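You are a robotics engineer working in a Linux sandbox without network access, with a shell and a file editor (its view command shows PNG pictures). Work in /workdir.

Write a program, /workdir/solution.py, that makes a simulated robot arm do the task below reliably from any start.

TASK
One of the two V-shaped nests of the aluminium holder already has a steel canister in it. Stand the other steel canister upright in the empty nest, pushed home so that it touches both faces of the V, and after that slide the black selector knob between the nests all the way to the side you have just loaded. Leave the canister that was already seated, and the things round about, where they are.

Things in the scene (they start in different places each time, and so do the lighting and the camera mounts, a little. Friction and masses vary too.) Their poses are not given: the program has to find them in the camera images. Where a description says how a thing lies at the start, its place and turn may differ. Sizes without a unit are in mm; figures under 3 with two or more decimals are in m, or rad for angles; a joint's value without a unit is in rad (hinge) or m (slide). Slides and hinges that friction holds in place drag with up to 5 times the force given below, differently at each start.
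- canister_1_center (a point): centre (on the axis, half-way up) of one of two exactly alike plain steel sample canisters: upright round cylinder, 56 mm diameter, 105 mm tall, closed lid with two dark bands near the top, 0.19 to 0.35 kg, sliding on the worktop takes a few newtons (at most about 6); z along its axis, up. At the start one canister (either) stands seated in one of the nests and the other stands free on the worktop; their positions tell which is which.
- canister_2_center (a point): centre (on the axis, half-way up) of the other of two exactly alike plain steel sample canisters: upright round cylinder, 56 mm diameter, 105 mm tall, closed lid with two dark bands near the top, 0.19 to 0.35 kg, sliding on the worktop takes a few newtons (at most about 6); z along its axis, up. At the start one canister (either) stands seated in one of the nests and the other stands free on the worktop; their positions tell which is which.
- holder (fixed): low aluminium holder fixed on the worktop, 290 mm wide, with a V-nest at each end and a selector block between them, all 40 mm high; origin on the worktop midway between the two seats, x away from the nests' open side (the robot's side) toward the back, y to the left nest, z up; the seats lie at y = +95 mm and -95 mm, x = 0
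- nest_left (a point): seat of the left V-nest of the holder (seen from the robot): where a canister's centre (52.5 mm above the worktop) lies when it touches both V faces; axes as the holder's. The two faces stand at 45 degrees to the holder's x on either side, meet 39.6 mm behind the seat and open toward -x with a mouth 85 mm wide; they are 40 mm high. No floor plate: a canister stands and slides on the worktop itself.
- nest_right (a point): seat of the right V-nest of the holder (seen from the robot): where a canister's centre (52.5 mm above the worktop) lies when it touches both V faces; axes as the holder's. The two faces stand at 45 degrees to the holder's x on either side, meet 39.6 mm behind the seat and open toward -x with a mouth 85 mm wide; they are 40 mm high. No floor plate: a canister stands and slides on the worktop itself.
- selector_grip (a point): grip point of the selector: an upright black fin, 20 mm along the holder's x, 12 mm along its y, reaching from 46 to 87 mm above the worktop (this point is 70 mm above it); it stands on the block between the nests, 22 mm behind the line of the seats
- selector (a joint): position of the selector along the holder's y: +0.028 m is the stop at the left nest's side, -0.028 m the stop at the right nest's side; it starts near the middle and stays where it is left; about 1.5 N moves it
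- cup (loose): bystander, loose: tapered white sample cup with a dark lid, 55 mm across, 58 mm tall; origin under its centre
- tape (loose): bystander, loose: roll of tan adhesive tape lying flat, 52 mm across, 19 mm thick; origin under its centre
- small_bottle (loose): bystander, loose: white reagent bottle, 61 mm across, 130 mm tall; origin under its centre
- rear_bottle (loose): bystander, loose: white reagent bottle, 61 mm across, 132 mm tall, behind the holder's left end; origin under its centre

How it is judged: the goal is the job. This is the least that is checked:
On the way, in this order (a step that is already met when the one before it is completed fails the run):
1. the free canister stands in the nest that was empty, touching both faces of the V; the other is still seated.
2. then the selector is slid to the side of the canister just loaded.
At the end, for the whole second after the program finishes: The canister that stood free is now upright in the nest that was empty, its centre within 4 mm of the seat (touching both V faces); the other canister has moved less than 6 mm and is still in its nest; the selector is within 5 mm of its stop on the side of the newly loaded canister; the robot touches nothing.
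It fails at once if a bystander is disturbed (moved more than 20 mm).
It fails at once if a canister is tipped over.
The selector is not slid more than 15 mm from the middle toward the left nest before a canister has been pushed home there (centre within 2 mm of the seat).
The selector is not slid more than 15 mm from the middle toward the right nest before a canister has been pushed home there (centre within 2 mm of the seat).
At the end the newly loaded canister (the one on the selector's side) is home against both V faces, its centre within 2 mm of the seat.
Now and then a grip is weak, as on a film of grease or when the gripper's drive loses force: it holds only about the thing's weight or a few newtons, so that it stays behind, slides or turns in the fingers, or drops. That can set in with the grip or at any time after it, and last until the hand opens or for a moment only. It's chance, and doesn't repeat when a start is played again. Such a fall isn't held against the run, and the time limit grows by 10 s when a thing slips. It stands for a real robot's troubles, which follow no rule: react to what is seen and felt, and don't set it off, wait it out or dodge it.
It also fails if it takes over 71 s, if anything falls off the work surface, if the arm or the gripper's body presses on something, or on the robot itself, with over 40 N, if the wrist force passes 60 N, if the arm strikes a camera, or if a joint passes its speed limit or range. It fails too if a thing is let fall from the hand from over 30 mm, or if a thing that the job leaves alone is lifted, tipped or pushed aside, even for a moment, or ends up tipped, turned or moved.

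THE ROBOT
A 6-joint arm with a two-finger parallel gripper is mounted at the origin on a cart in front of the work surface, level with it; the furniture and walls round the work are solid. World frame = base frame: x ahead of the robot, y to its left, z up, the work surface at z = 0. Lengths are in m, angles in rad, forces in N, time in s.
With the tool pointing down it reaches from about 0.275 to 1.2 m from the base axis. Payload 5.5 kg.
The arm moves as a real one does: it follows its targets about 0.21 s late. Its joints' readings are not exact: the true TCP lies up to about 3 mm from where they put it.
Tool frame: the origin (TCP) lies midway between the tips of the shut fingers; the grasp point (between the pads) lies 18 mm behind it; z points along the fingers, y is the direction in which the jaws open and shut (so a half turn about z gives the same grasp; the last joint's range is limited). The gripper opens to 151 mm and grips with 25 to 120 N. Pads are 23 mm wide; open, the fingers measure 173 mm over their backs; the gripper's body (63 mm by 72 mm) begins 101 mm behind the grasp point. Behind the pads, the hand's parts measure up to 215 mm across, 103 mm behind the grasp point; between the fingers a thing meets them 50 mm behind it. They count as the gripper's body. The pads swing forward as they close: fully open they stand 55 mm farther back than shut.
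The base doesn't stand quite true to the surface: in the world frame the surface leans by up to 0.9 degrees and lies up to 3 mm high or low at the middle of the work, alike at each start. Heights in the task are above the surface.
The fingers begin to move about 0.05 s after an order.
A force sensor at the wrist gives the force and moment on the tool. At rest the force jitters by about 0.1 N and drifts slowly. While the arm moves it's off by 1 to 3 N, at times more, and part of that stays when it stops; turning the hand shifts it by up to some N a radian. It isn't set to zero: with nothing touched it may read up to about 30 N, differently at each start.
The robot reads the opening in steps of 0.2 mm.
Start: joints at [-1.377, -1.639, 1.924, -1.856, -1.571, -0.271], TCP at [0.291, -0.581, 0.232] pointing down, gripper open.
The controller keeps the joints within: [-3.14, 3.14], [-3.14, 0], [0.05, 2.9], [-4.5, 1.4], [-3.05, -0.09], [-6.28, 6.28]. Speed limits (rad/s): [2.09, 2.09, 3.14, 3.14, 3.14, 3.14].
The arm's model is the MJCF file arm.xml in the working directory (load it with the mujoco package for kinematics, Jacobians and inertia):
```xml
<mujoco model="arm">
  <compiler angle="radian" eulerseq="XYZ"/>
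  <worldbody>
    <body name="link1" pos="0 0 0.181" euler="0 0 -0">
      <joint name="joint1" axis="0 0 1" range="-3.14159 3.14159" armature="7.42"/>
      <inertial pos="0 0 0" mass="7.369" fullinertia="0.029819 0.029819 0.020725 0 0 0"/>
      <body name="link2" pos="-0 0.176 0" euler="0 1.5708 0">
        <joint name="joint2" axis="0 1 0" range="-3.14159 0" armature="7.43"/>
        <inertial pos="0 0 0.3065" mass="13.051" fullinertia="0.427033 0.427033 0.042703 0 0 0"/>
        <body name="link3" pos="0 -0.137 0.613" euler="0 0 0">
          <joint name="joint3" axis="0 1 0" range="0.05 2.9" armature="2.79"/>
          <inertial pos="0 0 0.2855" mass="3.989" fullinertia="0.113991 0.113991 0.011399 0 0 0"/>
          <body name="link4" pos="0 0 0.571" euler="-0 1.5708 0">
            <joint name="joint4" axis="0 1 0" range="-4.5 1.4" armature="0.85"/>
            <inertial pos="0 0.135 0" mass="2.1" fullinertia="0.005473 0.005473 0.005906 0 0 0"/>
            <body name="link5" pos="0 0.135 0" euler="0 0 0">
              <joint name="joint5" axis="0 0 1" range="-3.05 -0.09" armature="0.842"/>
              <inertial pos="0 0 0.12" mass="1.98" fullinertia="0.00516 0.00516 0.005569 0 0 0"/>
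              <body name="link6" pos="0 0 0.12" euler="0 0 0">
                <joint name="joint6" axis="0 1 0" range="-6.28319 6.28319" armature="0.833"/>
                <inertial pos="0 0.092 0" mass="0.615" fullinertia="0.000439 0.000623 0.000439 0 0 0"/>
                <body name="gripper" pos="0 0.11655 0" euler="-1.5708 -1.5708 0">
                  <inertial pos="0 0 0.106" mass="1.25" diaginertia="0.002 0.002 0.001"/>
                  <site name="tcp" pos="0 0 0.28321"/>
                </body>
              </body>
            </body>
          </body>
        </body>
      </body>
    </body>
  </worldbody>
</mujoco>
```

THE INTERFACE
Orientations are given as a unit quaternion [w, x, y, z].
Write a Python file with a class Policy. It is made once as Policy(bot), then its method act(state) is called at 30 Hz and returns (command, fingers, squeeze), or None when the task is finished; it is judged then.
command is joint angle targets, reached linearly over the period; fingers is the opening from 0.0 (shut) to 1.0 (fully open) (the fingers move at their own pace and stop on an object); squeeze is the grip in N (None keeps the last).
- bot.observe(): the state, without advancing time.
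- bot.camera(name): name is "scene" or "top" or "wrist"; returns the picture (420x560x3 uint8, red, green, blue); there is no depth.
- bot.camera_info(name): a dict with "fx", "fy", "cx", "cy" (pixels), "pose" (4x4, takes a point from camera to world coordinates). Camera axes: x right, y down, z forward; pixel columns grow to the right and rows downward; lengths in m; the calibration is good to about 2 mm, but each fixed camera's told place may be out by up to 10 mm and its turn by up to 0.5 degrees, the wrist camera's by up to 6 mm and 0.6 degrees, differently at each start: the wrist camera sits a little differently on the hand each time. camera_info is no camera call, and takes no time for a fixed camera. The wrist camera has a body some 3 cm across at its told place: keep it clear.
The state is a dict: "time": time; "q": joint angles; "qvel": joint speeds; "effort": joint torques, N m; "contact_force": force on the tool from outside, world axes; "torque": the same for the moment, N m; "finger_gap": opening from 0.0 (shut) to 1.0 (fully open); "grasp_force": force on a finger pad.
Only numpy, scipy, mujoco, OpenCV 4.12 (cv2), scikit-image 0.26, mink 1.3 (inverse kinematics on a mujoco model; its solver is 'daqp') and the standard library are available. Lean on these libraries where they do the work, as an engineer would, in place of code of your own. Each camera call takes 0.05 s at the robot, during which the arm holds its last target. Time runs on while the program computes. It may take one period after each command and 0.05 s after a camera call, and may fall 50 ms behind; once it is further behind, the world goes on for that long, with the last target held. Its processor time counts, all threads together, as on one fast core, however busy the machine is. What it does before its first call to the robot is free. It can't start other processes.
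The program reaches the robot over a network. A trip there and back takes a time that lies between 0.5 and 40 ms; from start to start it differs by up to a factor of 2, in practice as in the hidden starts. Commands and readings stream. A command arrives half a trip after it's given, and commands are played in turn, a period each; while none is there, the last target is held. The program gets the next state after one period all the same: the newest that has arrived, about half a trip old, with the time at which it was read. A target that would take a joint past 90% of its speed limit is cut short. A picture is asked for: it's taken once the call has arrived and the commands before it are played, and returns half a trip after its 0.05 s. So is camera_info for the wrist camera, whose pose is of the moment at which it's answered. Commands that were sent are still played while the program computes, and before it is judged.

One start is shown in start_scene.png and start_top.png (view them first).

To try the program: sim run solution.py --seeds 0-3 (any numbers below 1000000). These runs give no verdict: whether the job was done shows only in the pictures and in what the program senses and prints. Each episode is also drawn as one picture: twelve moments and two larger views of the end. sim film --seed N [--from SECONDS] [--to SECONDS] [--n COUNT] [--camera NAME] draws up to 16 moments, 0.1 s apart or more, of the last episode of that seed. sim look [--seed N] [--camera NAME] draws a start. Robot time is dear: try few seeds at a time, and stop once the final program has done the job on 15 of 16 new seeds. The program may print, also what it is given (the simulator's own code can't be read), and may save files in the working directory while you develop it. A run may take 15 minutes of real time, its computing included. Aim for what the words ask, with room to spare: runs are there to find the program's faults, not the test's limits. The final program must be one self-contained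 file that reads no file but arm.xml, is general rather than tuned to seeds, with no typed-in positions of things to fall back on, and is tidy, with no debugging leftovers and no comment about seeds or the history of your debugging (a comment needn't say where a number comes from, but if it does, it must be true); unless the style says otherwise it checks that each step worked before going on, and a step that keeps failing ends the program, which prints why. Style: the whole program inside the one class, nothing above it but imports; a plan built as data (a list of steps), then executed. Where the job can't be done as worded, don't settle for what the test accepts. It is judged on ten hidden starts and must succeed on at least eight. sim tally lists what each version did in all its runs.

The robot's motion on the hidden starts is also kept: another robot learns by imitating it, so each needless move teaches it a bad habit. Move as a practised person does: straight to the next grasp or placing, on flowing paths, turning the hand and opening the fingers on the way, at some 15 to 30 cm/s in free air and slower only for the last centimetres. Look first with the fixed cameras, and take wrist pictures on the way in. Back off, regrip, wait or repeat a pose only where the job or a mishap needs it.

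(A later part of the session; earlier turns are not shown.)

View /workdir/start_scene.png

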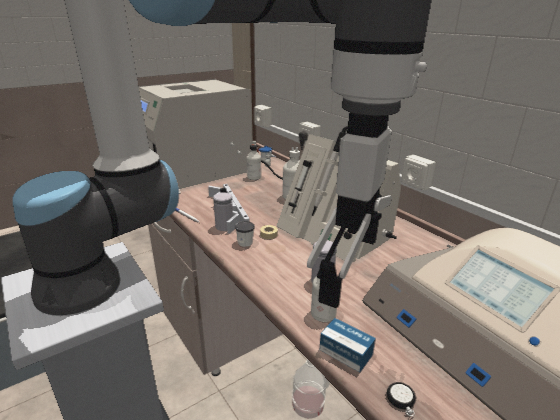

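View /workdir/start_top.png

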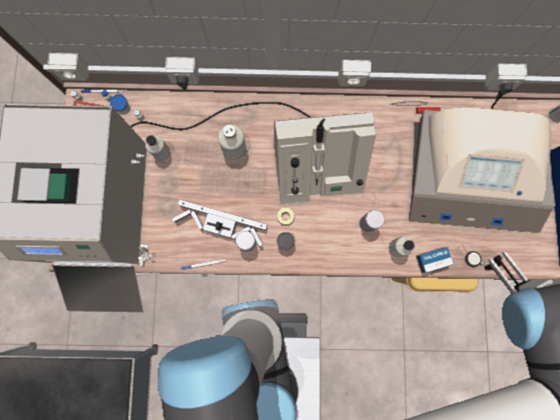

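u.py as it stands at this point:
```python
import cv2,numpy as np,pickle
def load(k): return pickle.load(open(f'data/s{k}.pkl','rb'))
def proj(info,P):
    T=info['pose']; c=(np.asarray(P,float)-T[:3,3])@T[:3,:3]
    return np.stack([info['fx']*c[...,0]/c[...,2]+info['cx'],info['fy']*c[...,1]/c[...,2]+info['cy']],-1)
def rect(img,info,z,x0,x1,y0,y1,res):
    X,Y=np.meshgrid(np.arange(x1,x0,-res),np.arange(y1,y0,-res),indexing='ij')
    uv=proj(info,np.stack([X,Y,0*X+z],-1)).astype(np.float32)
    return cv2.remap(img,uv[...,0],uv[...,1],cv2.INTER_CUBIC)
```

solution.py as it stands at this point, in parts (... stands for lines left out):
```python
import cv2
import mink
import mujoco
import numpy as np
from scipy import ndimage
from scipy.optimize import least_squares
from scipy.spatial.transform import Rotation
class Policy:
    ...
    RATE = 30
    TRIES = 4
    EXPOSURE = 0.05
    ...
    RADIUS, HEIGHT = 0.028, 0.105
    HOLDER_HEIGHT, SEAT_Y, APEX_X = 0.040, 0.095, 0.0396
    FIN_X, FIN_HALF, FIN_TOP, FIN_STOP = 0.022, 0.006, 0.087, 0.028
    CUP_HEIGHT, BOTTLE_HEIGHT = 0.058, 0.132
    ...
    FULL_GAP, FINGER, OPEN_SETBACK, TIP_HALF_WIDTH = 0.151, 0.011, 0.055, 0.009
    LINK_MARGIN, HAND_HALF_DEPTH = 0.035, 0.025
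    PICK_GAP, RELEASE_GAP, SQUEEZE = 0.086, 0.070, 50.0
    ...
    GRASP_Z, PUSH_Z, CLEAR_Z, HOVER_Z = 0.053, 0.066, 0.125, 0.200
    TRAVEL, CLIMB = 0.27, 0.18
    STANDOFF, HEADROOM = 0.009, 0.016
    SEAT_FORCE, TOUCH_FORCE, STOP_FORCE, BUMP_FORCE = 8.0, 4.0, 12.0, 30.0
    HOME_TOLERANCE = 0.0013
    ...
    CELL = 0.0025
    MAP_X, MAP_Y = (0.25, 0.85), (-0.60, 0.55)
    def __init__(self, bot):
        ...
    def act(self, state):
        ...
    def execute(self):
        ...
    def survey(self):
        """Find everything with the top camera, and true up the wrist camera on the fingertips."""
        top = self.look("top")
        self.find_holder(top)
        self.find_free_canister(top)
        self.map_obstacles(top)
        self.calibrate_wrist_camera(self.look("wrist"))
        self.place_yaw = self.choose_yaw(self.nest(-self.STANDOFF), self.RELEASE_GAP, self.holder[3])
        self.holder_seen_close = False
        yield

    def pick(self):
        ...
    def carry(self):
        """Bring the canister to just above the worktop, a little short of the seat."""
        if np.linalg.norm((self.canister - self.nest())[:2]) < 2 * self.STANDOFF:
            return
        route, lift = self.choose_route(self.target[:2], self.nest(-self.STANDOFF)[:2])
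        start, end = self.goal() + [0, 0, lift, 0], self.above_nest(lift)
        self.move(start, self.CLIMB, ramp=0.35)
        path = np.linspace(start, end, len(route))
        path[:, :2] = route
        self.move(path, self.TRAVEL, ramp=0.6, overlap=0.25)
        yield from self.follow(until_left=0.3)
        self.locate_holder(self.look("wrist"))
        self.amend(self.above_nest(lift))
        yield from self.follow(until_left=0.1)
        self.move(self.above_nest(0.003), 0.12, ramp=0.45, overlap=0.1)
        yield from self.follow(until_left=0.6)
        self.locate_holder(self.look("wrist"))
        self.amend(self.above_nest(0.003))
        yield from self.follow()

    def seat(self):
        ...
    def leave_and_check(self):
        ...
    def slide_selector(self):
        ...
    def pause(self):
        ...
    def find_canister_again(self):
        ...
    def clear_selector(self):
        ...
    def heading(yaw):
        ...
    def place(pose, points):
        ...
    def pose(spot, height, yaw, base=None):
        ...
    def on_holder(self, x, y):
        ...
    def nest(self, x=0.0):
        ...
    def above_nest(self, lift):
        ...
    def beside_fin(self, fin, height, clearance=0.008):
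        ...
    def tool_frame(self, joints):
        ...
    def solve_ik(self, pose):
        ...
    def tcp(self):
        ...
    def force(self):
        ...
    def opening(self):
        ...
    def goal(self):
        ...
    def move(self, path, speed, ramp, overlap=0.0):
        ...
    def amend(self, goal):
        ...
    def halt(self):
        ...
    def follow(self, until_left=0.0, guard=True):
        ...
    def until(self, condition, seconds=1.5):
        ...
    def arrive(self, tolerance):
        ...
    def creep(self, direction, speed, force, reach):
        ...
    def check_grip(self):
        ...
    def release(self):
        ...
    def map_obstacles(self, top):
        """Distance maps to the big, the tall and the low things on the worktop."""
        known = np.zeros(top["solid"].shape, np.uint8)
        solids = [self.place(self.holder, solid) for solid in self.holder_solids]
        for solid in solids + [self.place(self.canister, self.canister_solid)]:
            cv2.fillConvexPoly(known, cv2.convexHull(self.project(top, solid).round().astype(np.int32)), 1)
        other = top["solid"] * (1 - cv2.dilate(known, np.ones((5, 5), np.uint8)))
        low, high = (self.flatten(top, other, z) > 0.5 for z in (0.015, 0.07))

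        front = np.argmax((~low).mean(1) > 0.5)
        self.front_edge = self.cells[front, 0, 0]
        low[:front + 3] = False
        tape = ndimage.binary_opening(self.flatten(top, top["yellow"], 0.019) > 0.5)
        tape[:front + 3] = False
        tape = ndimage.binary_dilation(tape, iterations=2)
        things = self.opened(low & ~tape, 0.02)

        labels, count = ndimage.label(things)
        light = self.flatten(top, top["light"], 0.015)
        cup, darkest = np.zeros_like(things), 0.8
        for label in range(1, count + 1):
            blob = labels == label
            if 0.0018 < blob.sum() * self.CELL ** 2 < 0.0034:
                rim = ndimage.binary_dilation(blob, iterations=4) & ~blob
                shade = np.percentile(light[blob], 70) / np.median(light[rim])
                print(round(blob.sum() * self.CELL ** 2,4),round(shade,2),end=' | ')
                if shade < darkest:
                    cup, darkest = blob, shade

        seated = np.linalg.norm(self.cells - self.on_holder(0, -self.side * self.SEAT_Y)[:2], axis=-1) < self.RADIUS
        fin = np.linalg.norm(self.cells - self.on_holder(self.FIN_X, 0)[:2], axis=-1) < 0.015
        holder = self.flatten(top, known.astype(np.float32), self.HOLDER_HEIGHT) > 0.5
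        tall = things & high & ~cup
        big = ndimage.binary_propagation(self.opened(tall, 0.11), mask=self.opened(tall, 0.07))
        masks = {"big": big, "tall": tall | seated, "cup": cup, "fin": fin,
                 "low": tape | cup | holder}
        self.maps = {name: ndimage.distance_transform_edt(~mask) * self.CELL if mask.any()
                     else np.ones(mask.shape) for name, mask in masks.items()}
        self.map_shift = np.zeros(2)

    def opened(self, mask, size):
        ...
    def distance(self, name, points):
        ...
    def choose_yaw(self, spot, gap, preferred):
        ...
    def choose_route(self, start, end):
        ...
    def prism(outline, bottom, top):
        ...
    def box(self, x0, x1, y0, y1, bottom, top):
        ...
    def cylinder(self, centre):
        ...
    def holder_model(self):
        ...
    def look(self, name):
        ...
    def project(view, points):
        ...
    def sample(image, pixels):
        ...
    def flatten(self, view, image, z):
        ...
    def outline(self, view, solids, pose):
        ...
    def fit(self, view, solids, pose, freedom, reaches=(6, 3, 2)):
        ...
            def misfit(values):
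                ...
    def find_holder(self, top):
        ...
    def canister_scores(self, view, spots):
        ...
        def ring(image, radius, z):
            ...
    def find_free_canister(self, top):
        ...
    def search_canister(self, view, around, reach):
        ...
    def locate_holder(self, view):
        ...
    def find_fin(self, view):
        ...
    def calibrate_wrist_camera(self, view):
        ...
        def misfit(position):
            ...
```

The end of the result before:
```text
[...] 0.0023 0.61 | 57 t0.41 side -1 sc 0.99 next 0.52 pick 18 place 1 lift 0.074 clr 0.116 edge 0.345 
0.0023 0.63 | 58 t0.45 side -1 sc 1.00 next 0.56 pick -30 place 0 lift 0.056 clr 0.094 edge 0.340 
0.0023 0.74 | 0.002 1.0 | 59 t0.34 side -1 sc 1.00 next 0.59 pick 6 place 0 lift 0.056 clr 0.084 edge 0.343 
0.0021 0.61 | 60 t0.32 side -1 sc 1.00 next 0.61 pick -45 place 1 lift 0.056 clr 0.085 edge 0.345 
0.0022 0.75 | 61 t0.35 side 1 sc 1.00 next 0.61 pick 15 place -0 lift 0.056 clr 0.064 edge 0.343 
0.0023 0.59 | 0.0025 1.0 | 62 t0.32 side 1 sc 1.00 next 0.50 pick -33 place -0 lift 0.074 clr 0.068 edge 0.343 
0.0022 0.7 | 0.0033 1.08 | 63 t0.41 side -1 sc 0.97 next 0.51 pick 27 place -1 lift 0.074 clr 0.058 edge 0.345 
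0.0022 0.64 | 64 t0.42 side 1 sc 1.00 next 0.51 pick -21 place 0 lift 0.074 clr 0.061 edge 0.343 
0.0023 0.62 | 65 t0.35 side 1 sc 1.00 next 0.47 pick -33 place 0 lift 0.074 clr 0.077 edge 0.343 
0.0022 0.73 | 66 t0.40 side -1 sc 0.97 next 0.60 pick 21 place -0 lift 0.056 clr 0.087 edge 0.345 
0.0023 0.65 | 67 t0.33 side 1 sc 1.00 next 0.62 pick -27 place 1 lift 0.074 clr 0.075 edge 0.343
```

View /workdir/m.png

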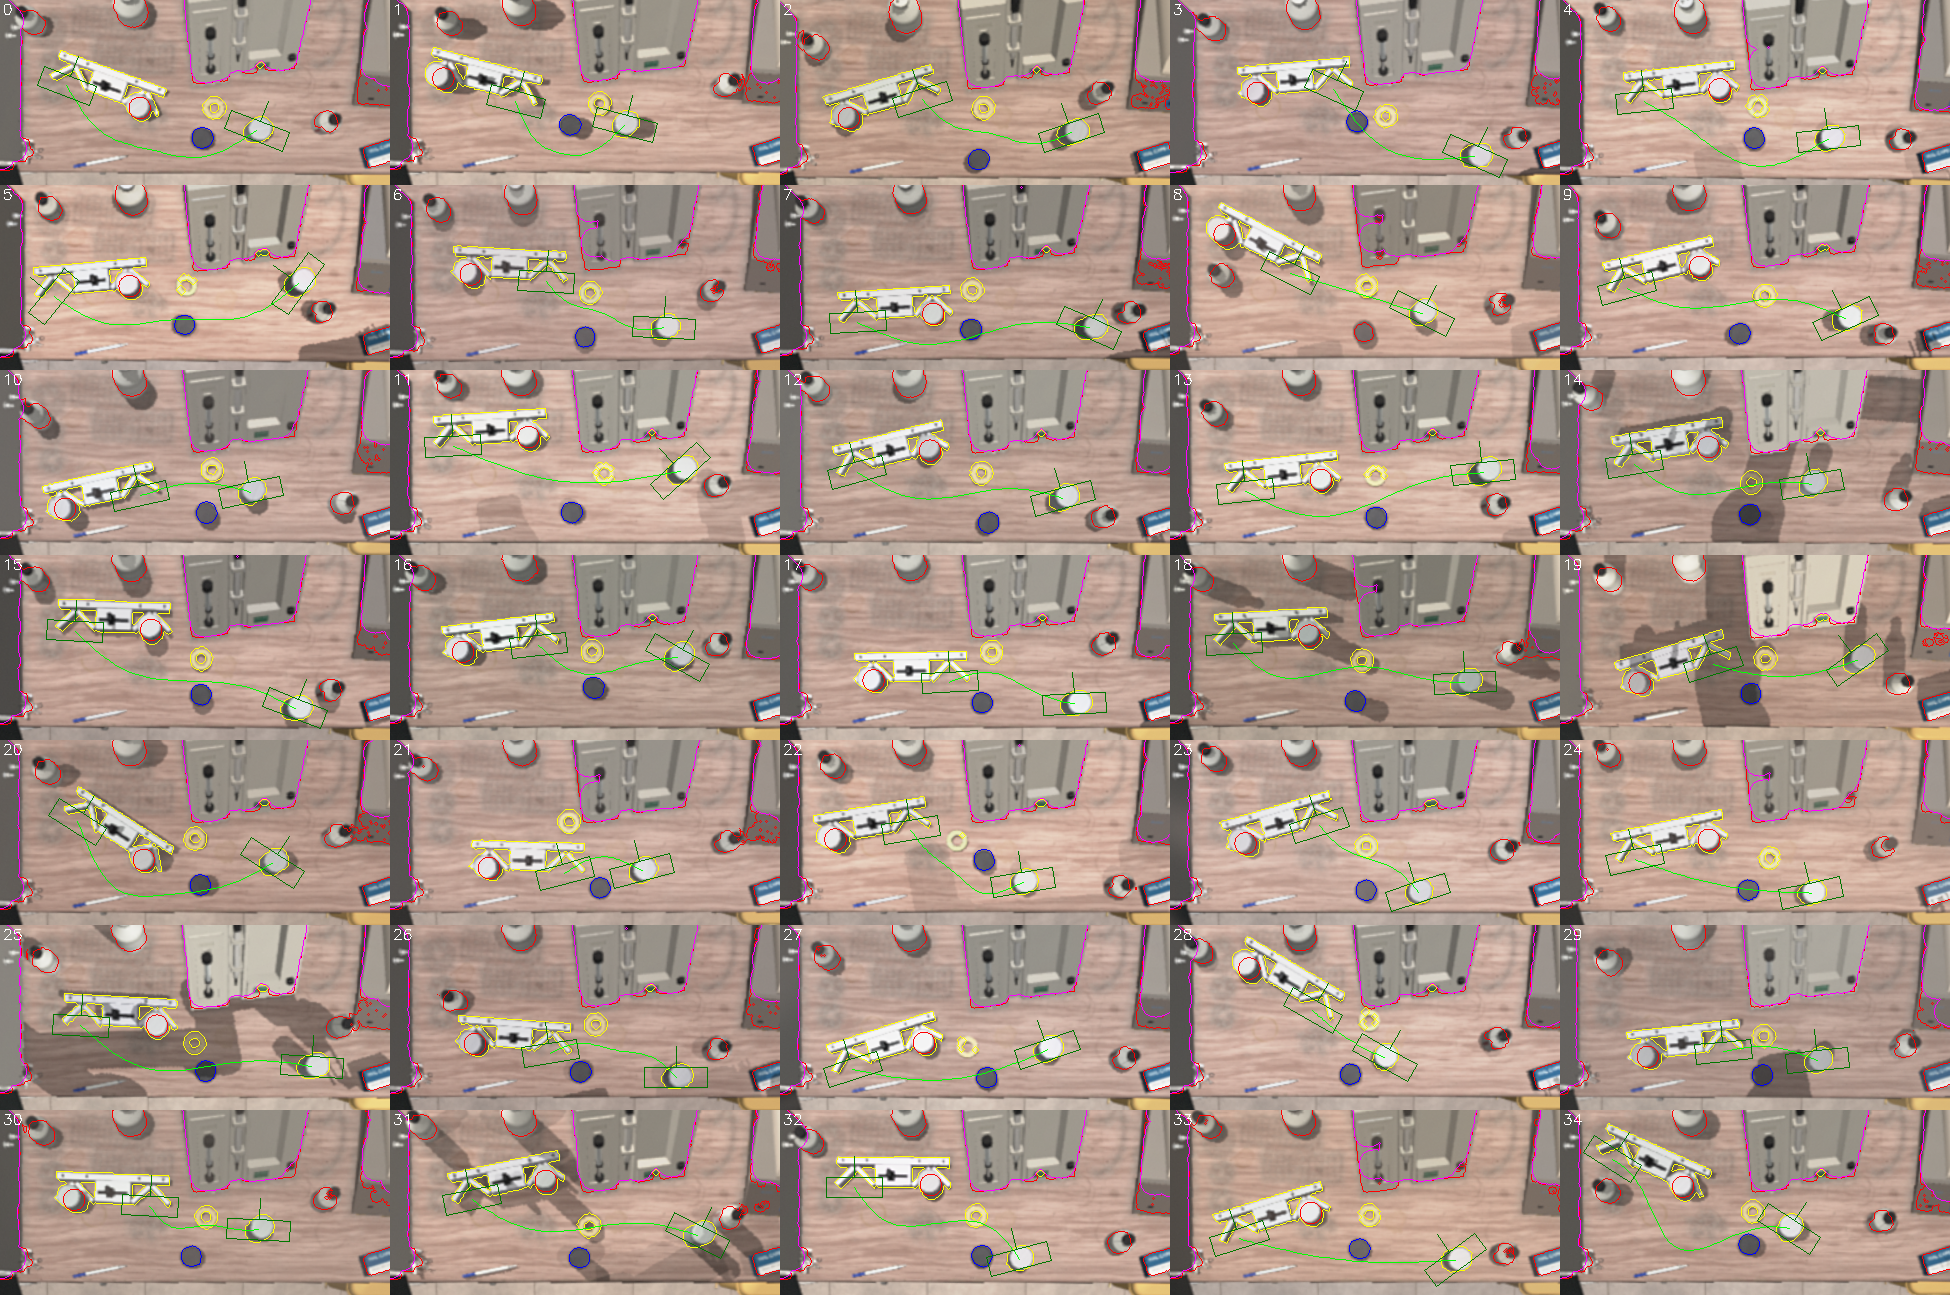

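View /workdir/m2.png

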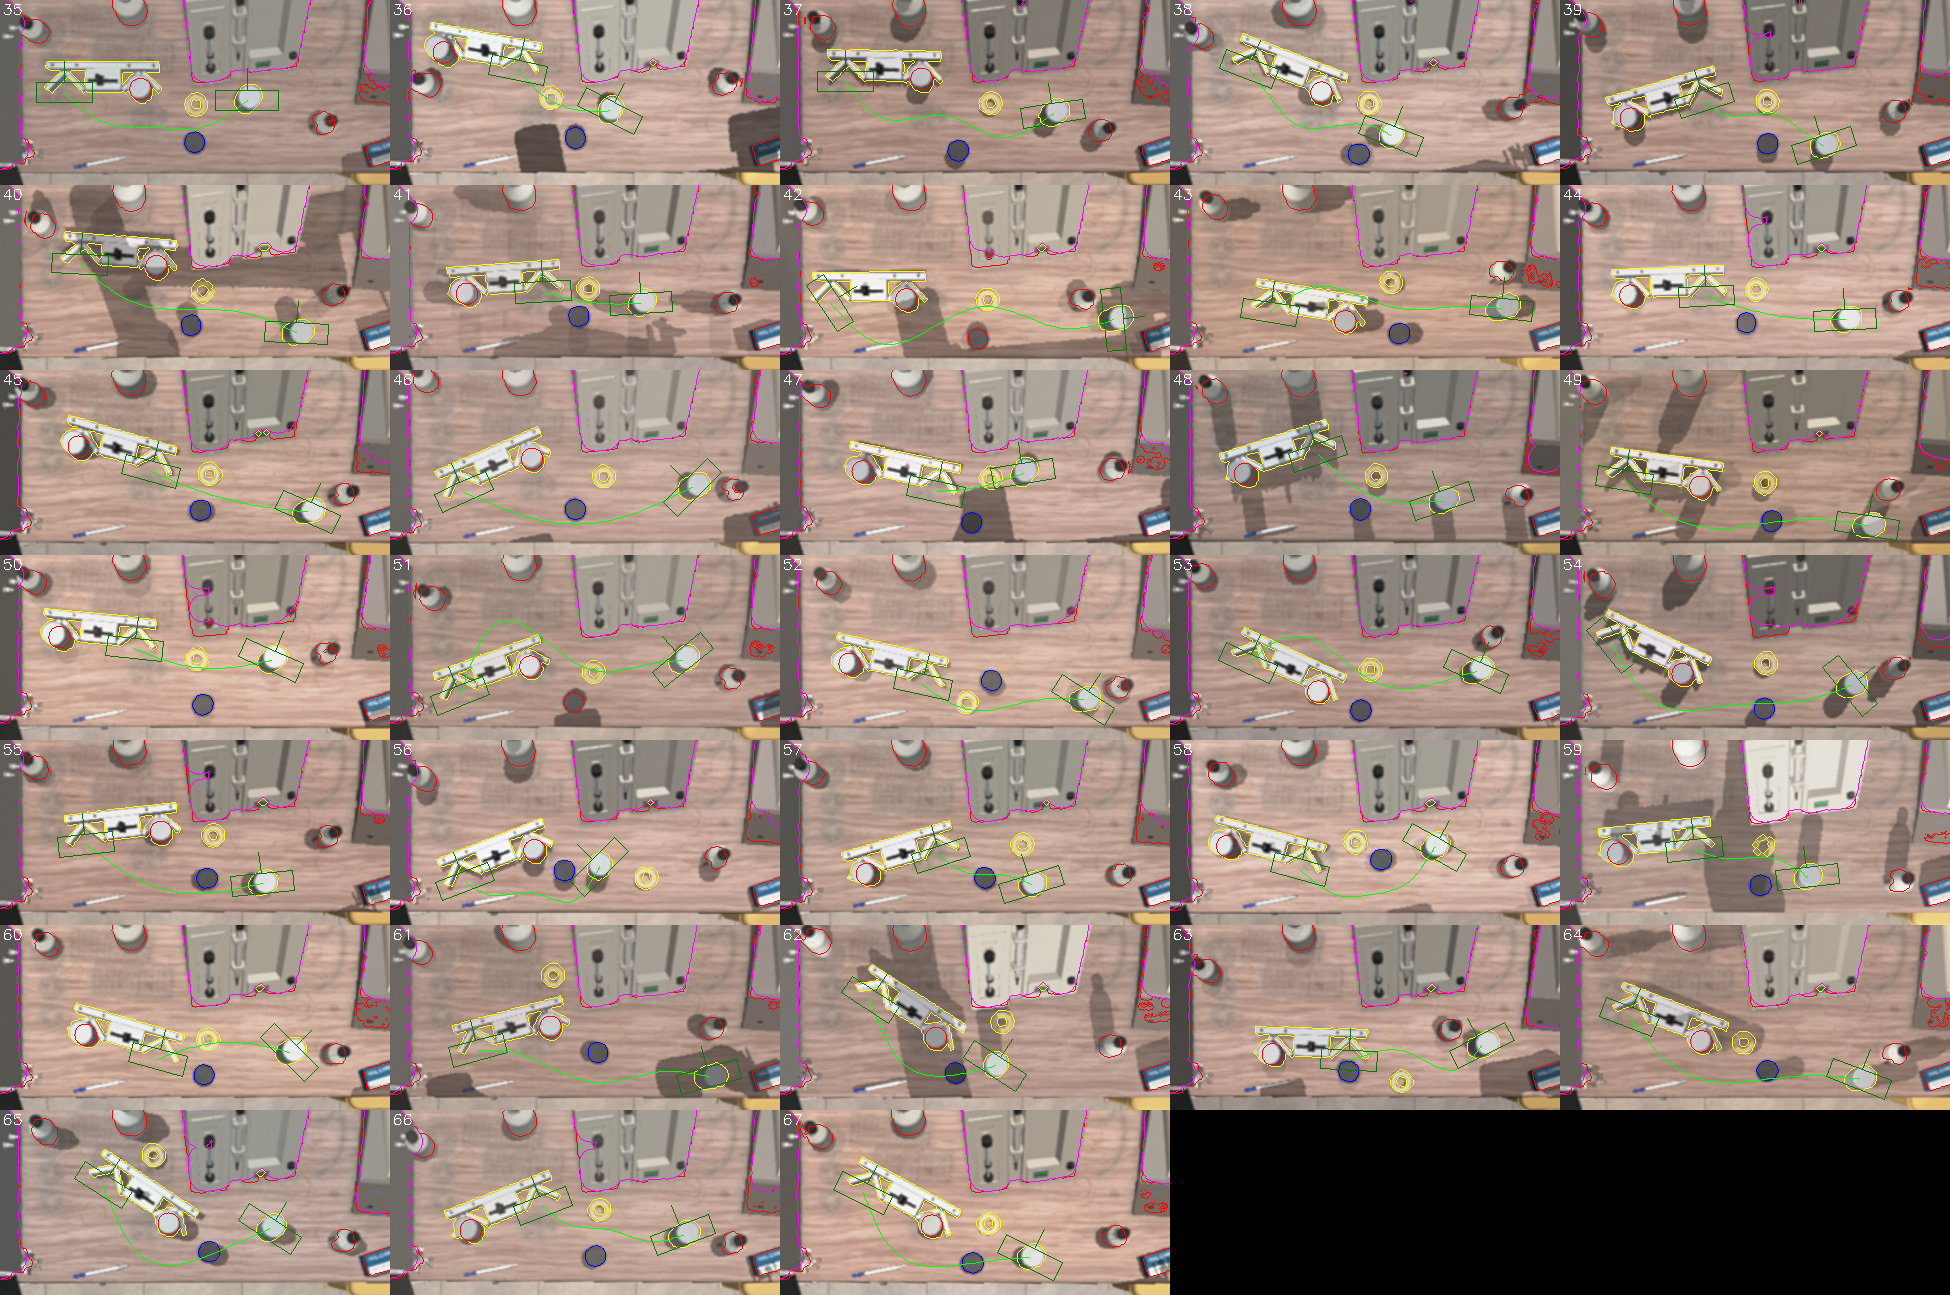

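```bash
cd /workdir; cat > ed.py <<'E'
class Ed:
    def __enter__(s): s.s=open('/workdir/solution.py').read(); return s
    def __call__(s,a,b):
        assert a in s.s,a
        s.s=s.s.replace(a,b)
    def between(s,a,b,c):
        i=s.s.index(a); j=s.s.index(b,i); s.s=s.s[:i]+c+s.s[j:]
    def __exit__(s,e,*a):
        if e is None: open('/workdir/solution.py','w').write(s.s)
E
python - <<'E'
from ed import Ed
with Ed() as r:
    r("                print(round(blob.sum() * self.CELL ** 2,4),round(shade,2),end=' | ')\n","")
    r("np.zeros_like(things), 0.8","np.zeros_like(things), 0.92")
    r("        self.place_yaw = self.choose_yaw(self.nest(-self.STANDOFF)","""        room = min(self.distance(name, self.nest()[None])[0] for name in ("cup", "tall")) - self.RADIUS
        self.standoff = np.clip(room - 0.010, 0.004, self.STANDOFF)
        self.place_yaw = self.choose_yaw(self.nest(-self.STANDOFF)""")
    r("nest(-self.STANDOFF)","nest(-self.standoff)")
E
cat > dbg_tail.py <<'E'

import pickle, os, time
Base=Policy
class Policy(Base):
    def __init__(s,bot):
        s.L=[];s.V=[];s.F=[];s.step='';s.raw=None
        cam=bot.camera
        class B:
            observe=staticmethod(bot.observe);camera_info=staticmethod(bot.camera_info)
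            def camera(_,n): s.raw=cam(n); return s.raw
        super().__init__(B())
        def wrap(n,a):
            def f():
                s.step=n; s.marks.append(f"{n}@{s.state['time']:.1f}"); yield from a()
            return f
        s.marks=[]
        s.plan=[(n,wrap(n,a),r,z) for n,a,r,z in s.plan]
    def look(s,n):
        v=super().look(n); s.V.append((s.step,n,s.raw,{k:v[k] for k in('fx','fy','cx','cy','pose')},s.state['time'],s.hand_eye.copy(),s.state)); return v
    def fit(s,view,solids,pose,fr,*a,**k):
        t=time.process_time(); o=super().fit(view,solids,pose,fr,*a,**k)
        s.F.append((len(s.V)-1,s.step,solids,pose.copy(),o[0].copy(),o[1],fr,time.process_time()-t)); return o
    def act(s,st):
        o=super().act(st); s.L.append((st,s.target.copy(),s.step,s.gap,s.force_zero))
        if o is None:
            print(' '.join(s.marks),'side',s.side,'fin',round(getattr(s,'fin',9),4),'miss',((s.canister-s.nest())[:2]*1e3).round(2))
            k=len(os.listdir('runs')); print('log',k); pickle.dump((s.L,s.V,s.F,s.side),open(f'runs/{k}.pkl','wb'))
        return o
E
cat > go.sh <<'E'
cat solution.py dbg_tail.py > dbg.py; sim run dbg.py --seeds $1
E
cat > an.py <<'E'
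from u import *
import sys,mujoco
from solution import Policy as P
np.set_printoptions(suppress=True,linewidth=200)
m=mujoco.MjModel.from_xml_path('arm.xml');d=mujoco.MjData(m)
def fk(q):
    d.qpos[:]=q;mujoco.mj_kinematics(m,d);return d.site_xpos[0].copy()
def run(k): return pickle.load(open(f'runs/{k}.pkl','rb'))
def fits(k):
    L,V,F,side=run(k)
    for i,st,so,p0,p,sup,fr,t in F: print(f'{V[i][4]:.2f}',st,len(so),fr,(p[:3]*1e3).round(1),np.degrees(p[3:]).round(2),'d',((p-p0)[:3]*1e3).round(1),f'sup {sup:.2f} t {t:.3f}')
def pics(k):
    L,V,F,side=run(k);R=[]
    for j,v in enumerate(V):
        if j<2: continue
        im=np.ascontiguousarray(v[2][...,::-1])
        for i,st,so,p0,p,*_ in F:
            if i==j:
                for s in so: cv2.polylines(im,[cv2.convexHull((proj(v[3],P.place(p,s))*16).astype('i4'))],True,(0,255,0),1,8,4)
        cv2.putText(im,f'{k} {v[0]} {v[4]:.1f}',(4,16),0,.5,(0,255,255));R.append(im)
    return R
def sheet(R,n=3,f='m.png'):
    R=R+[R[0]*0]*(-len(R)%n);cv2.imwrite(f,np.vstack([np.hstack(R[i:i+n]) for i in range(0,len(R),n)]))
def trace(k,a,b,n=1):
    for st,tg,step,gap,f0 in run(k)[0][::n]:
        if a<=st['time']<=b: x=fk(st['q']);print(f"{st['time']:.2f} {step[:6]}",(x*1e3).round(1),((tg[:3]-x)*1e3).round(1),(st['contact_force']-f0).round(1),f"gap {st['finger_gap']*151:.1f} g {st['grasp_force']:.0f}")
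E
mkdir -p runs; sh go.sh 0-1; python -c "
from an import *
fits(0);fits(1);sheet(pics(0)+pics(1),4)"
```

View /workdir/m.png

```text
seed 0: ran (15.97 s, 0.23 s of it while the program computed)
  peaks (forces smoothed over 0.04 s; joint_speed as a share of its limit): {'wrist_N': 28.01, 'joint_speed': 0.36}
  printed:
    Done: the canister is home and the selector is on its side.
    survey@0.0 pick@0.4 carry@4.0 seat@8.3 check seat@10.1 slide selector@11.7 side 1 fin 0.027 miss [ 0.52 -0.83]
    log 0
seed 1: ran (23.3 s, 0.19 s of it while the program computed)
  peaks (forces smoothed over 0.04 s; joint_speed as a share of its limit): {'wrist_N': 24.32, 'joint_speed': 0.29}
  printed:
    12.4 s: 'check seat' failed: the canister stands 2.4 mm from its seat
    Done: the canister is home and the selector is on its side.
    survey@0.0 pick@0.4 carry@3.9 seat@7.3 check seat@10.7 pick@13.9 carry@16.2 seat@16.2 check seat@17.3 slide selector@19.0 side -1 fin -0.0265 miss [-0.22  0.66]
    log 1
seed 0 drawn, picture: /workdir/pics/film_11_0.png
seed 1 drawn, picture: /workdir/pics/film_11_1.png
2 run
0.11 survey 6 level [535.8 188.7   0. ] [-19.71   0.     0.  ] d [ 0.8 -1.3  0. ] sup 0.67 t 0.014
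0.11 survey 1 xy [ 446.6 -193.7    0. ] [0. 0. 0.] d [-0.9  1.3  0. ] sup 1.00 t 0.004
2.85 pick 1 xyz [ 440.2 -188.1   -3.4] [0. 0. 0.] d [-0.4  2.6 -3.4] sup 1.00 t 0.008
6.96 carry 7 all [523.9 191.4  -3.6] [-19.82  -0.73  -0.28] d [-5.4 -2.9 -3.6] sup 0.70 t 0.028
7.71 carry 7 all [523.4 191.2  -5.5] [-19.71  -0.82  -0.35] d [-0.5 -0.2 -1.9] sup 0.65 t 0.017
11.72 check seat 7 all [524.3 192.6  -1.7] [-19.72  -0.13   0.17] d [0.9 1.4 3.8] sup 0.56 t 0.020
11.72 check seat 1 xy [556.4 280.8  -1.4] [-19.72  -0.13   0.17] d [ 0.1 -1.2  0. ] sup 0.57 t 0.012
14.67 slide selector 7 all [523.9 192.2  -2. ] [-19.66  -0.07   0.05] d [-0.4 -0.4 -0.4] sup 0.59 t 0.016
0.08 survey 6 level [506.2 186.    0. ] [17.08  0.    0.  ] d [1.2 1.  0. ] sup 0.64 t 0.018
0.08 survey 1 xy [ 441.3 -280.1    0. ] [0. 0. 0.] d [ 1.3 -0.1  0. ] sup 0.96 t 0.004
2.77 pick 1 xyz [ 445.1 -290.    -3.8] [0. 0. 0.] d [ 0.8  2.1 -3.8] sup 0.98 t 0.008
6.17 carry 7 all [508.9 174.6  -2.3] [16.84 -0.62  0.63] d [-1.1 -1.5 -2.3] sup 0.60 t 0.032
6.73 carry 7 all [509.3 175.9  -3.4] [16.67 -0.51  0.46] d [ 0.4  1.3 -1.1] sup 0.64 t 0.022
12.37 check seat 7 all [508.3 174.6  -1.6] [16.65  0.42 -0.24] d [-1.  -1.3  1.8] sup 0.59 t 0.022
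12.37 check seat 1 xy [533.2  84.3  -1.3] [16.65  0.42 -0.24] d [-2.3  0.8  0. ] sup 0.53 t 0.012
13.87 check seat 1 xyz [531.5  82.   -7.2] [16.65  0.42 -0.24] d [ 0.5 -1.5 -5.9] sup 0.51 t 0.008
15.03 pick 1 xyz [532.5  84.4  -3.7] [16.65  0.42 -0.24] d [ 1.1 -0.7  3.5] sup 0.84 t 0.012
18.96 check seat 7 all [508.3 174.7  -1.6] [16.63  0.44 -0.1 ] d [-0.   0.1  0. ] sup 0.59 t 0.016
18.96 check seat 1 xy [535.2  84.7  -1.4] [16.63  0.44 -0.1 ] d [-0.3  1.   0. ] sup 0.48 t 0.008
21.99 slide selector 7 all [508.2 175.   -2.1] [16.62  0.42  0.1 ] d [-0.1  0.4 -0.5] sup 0.59 t 0.014
```

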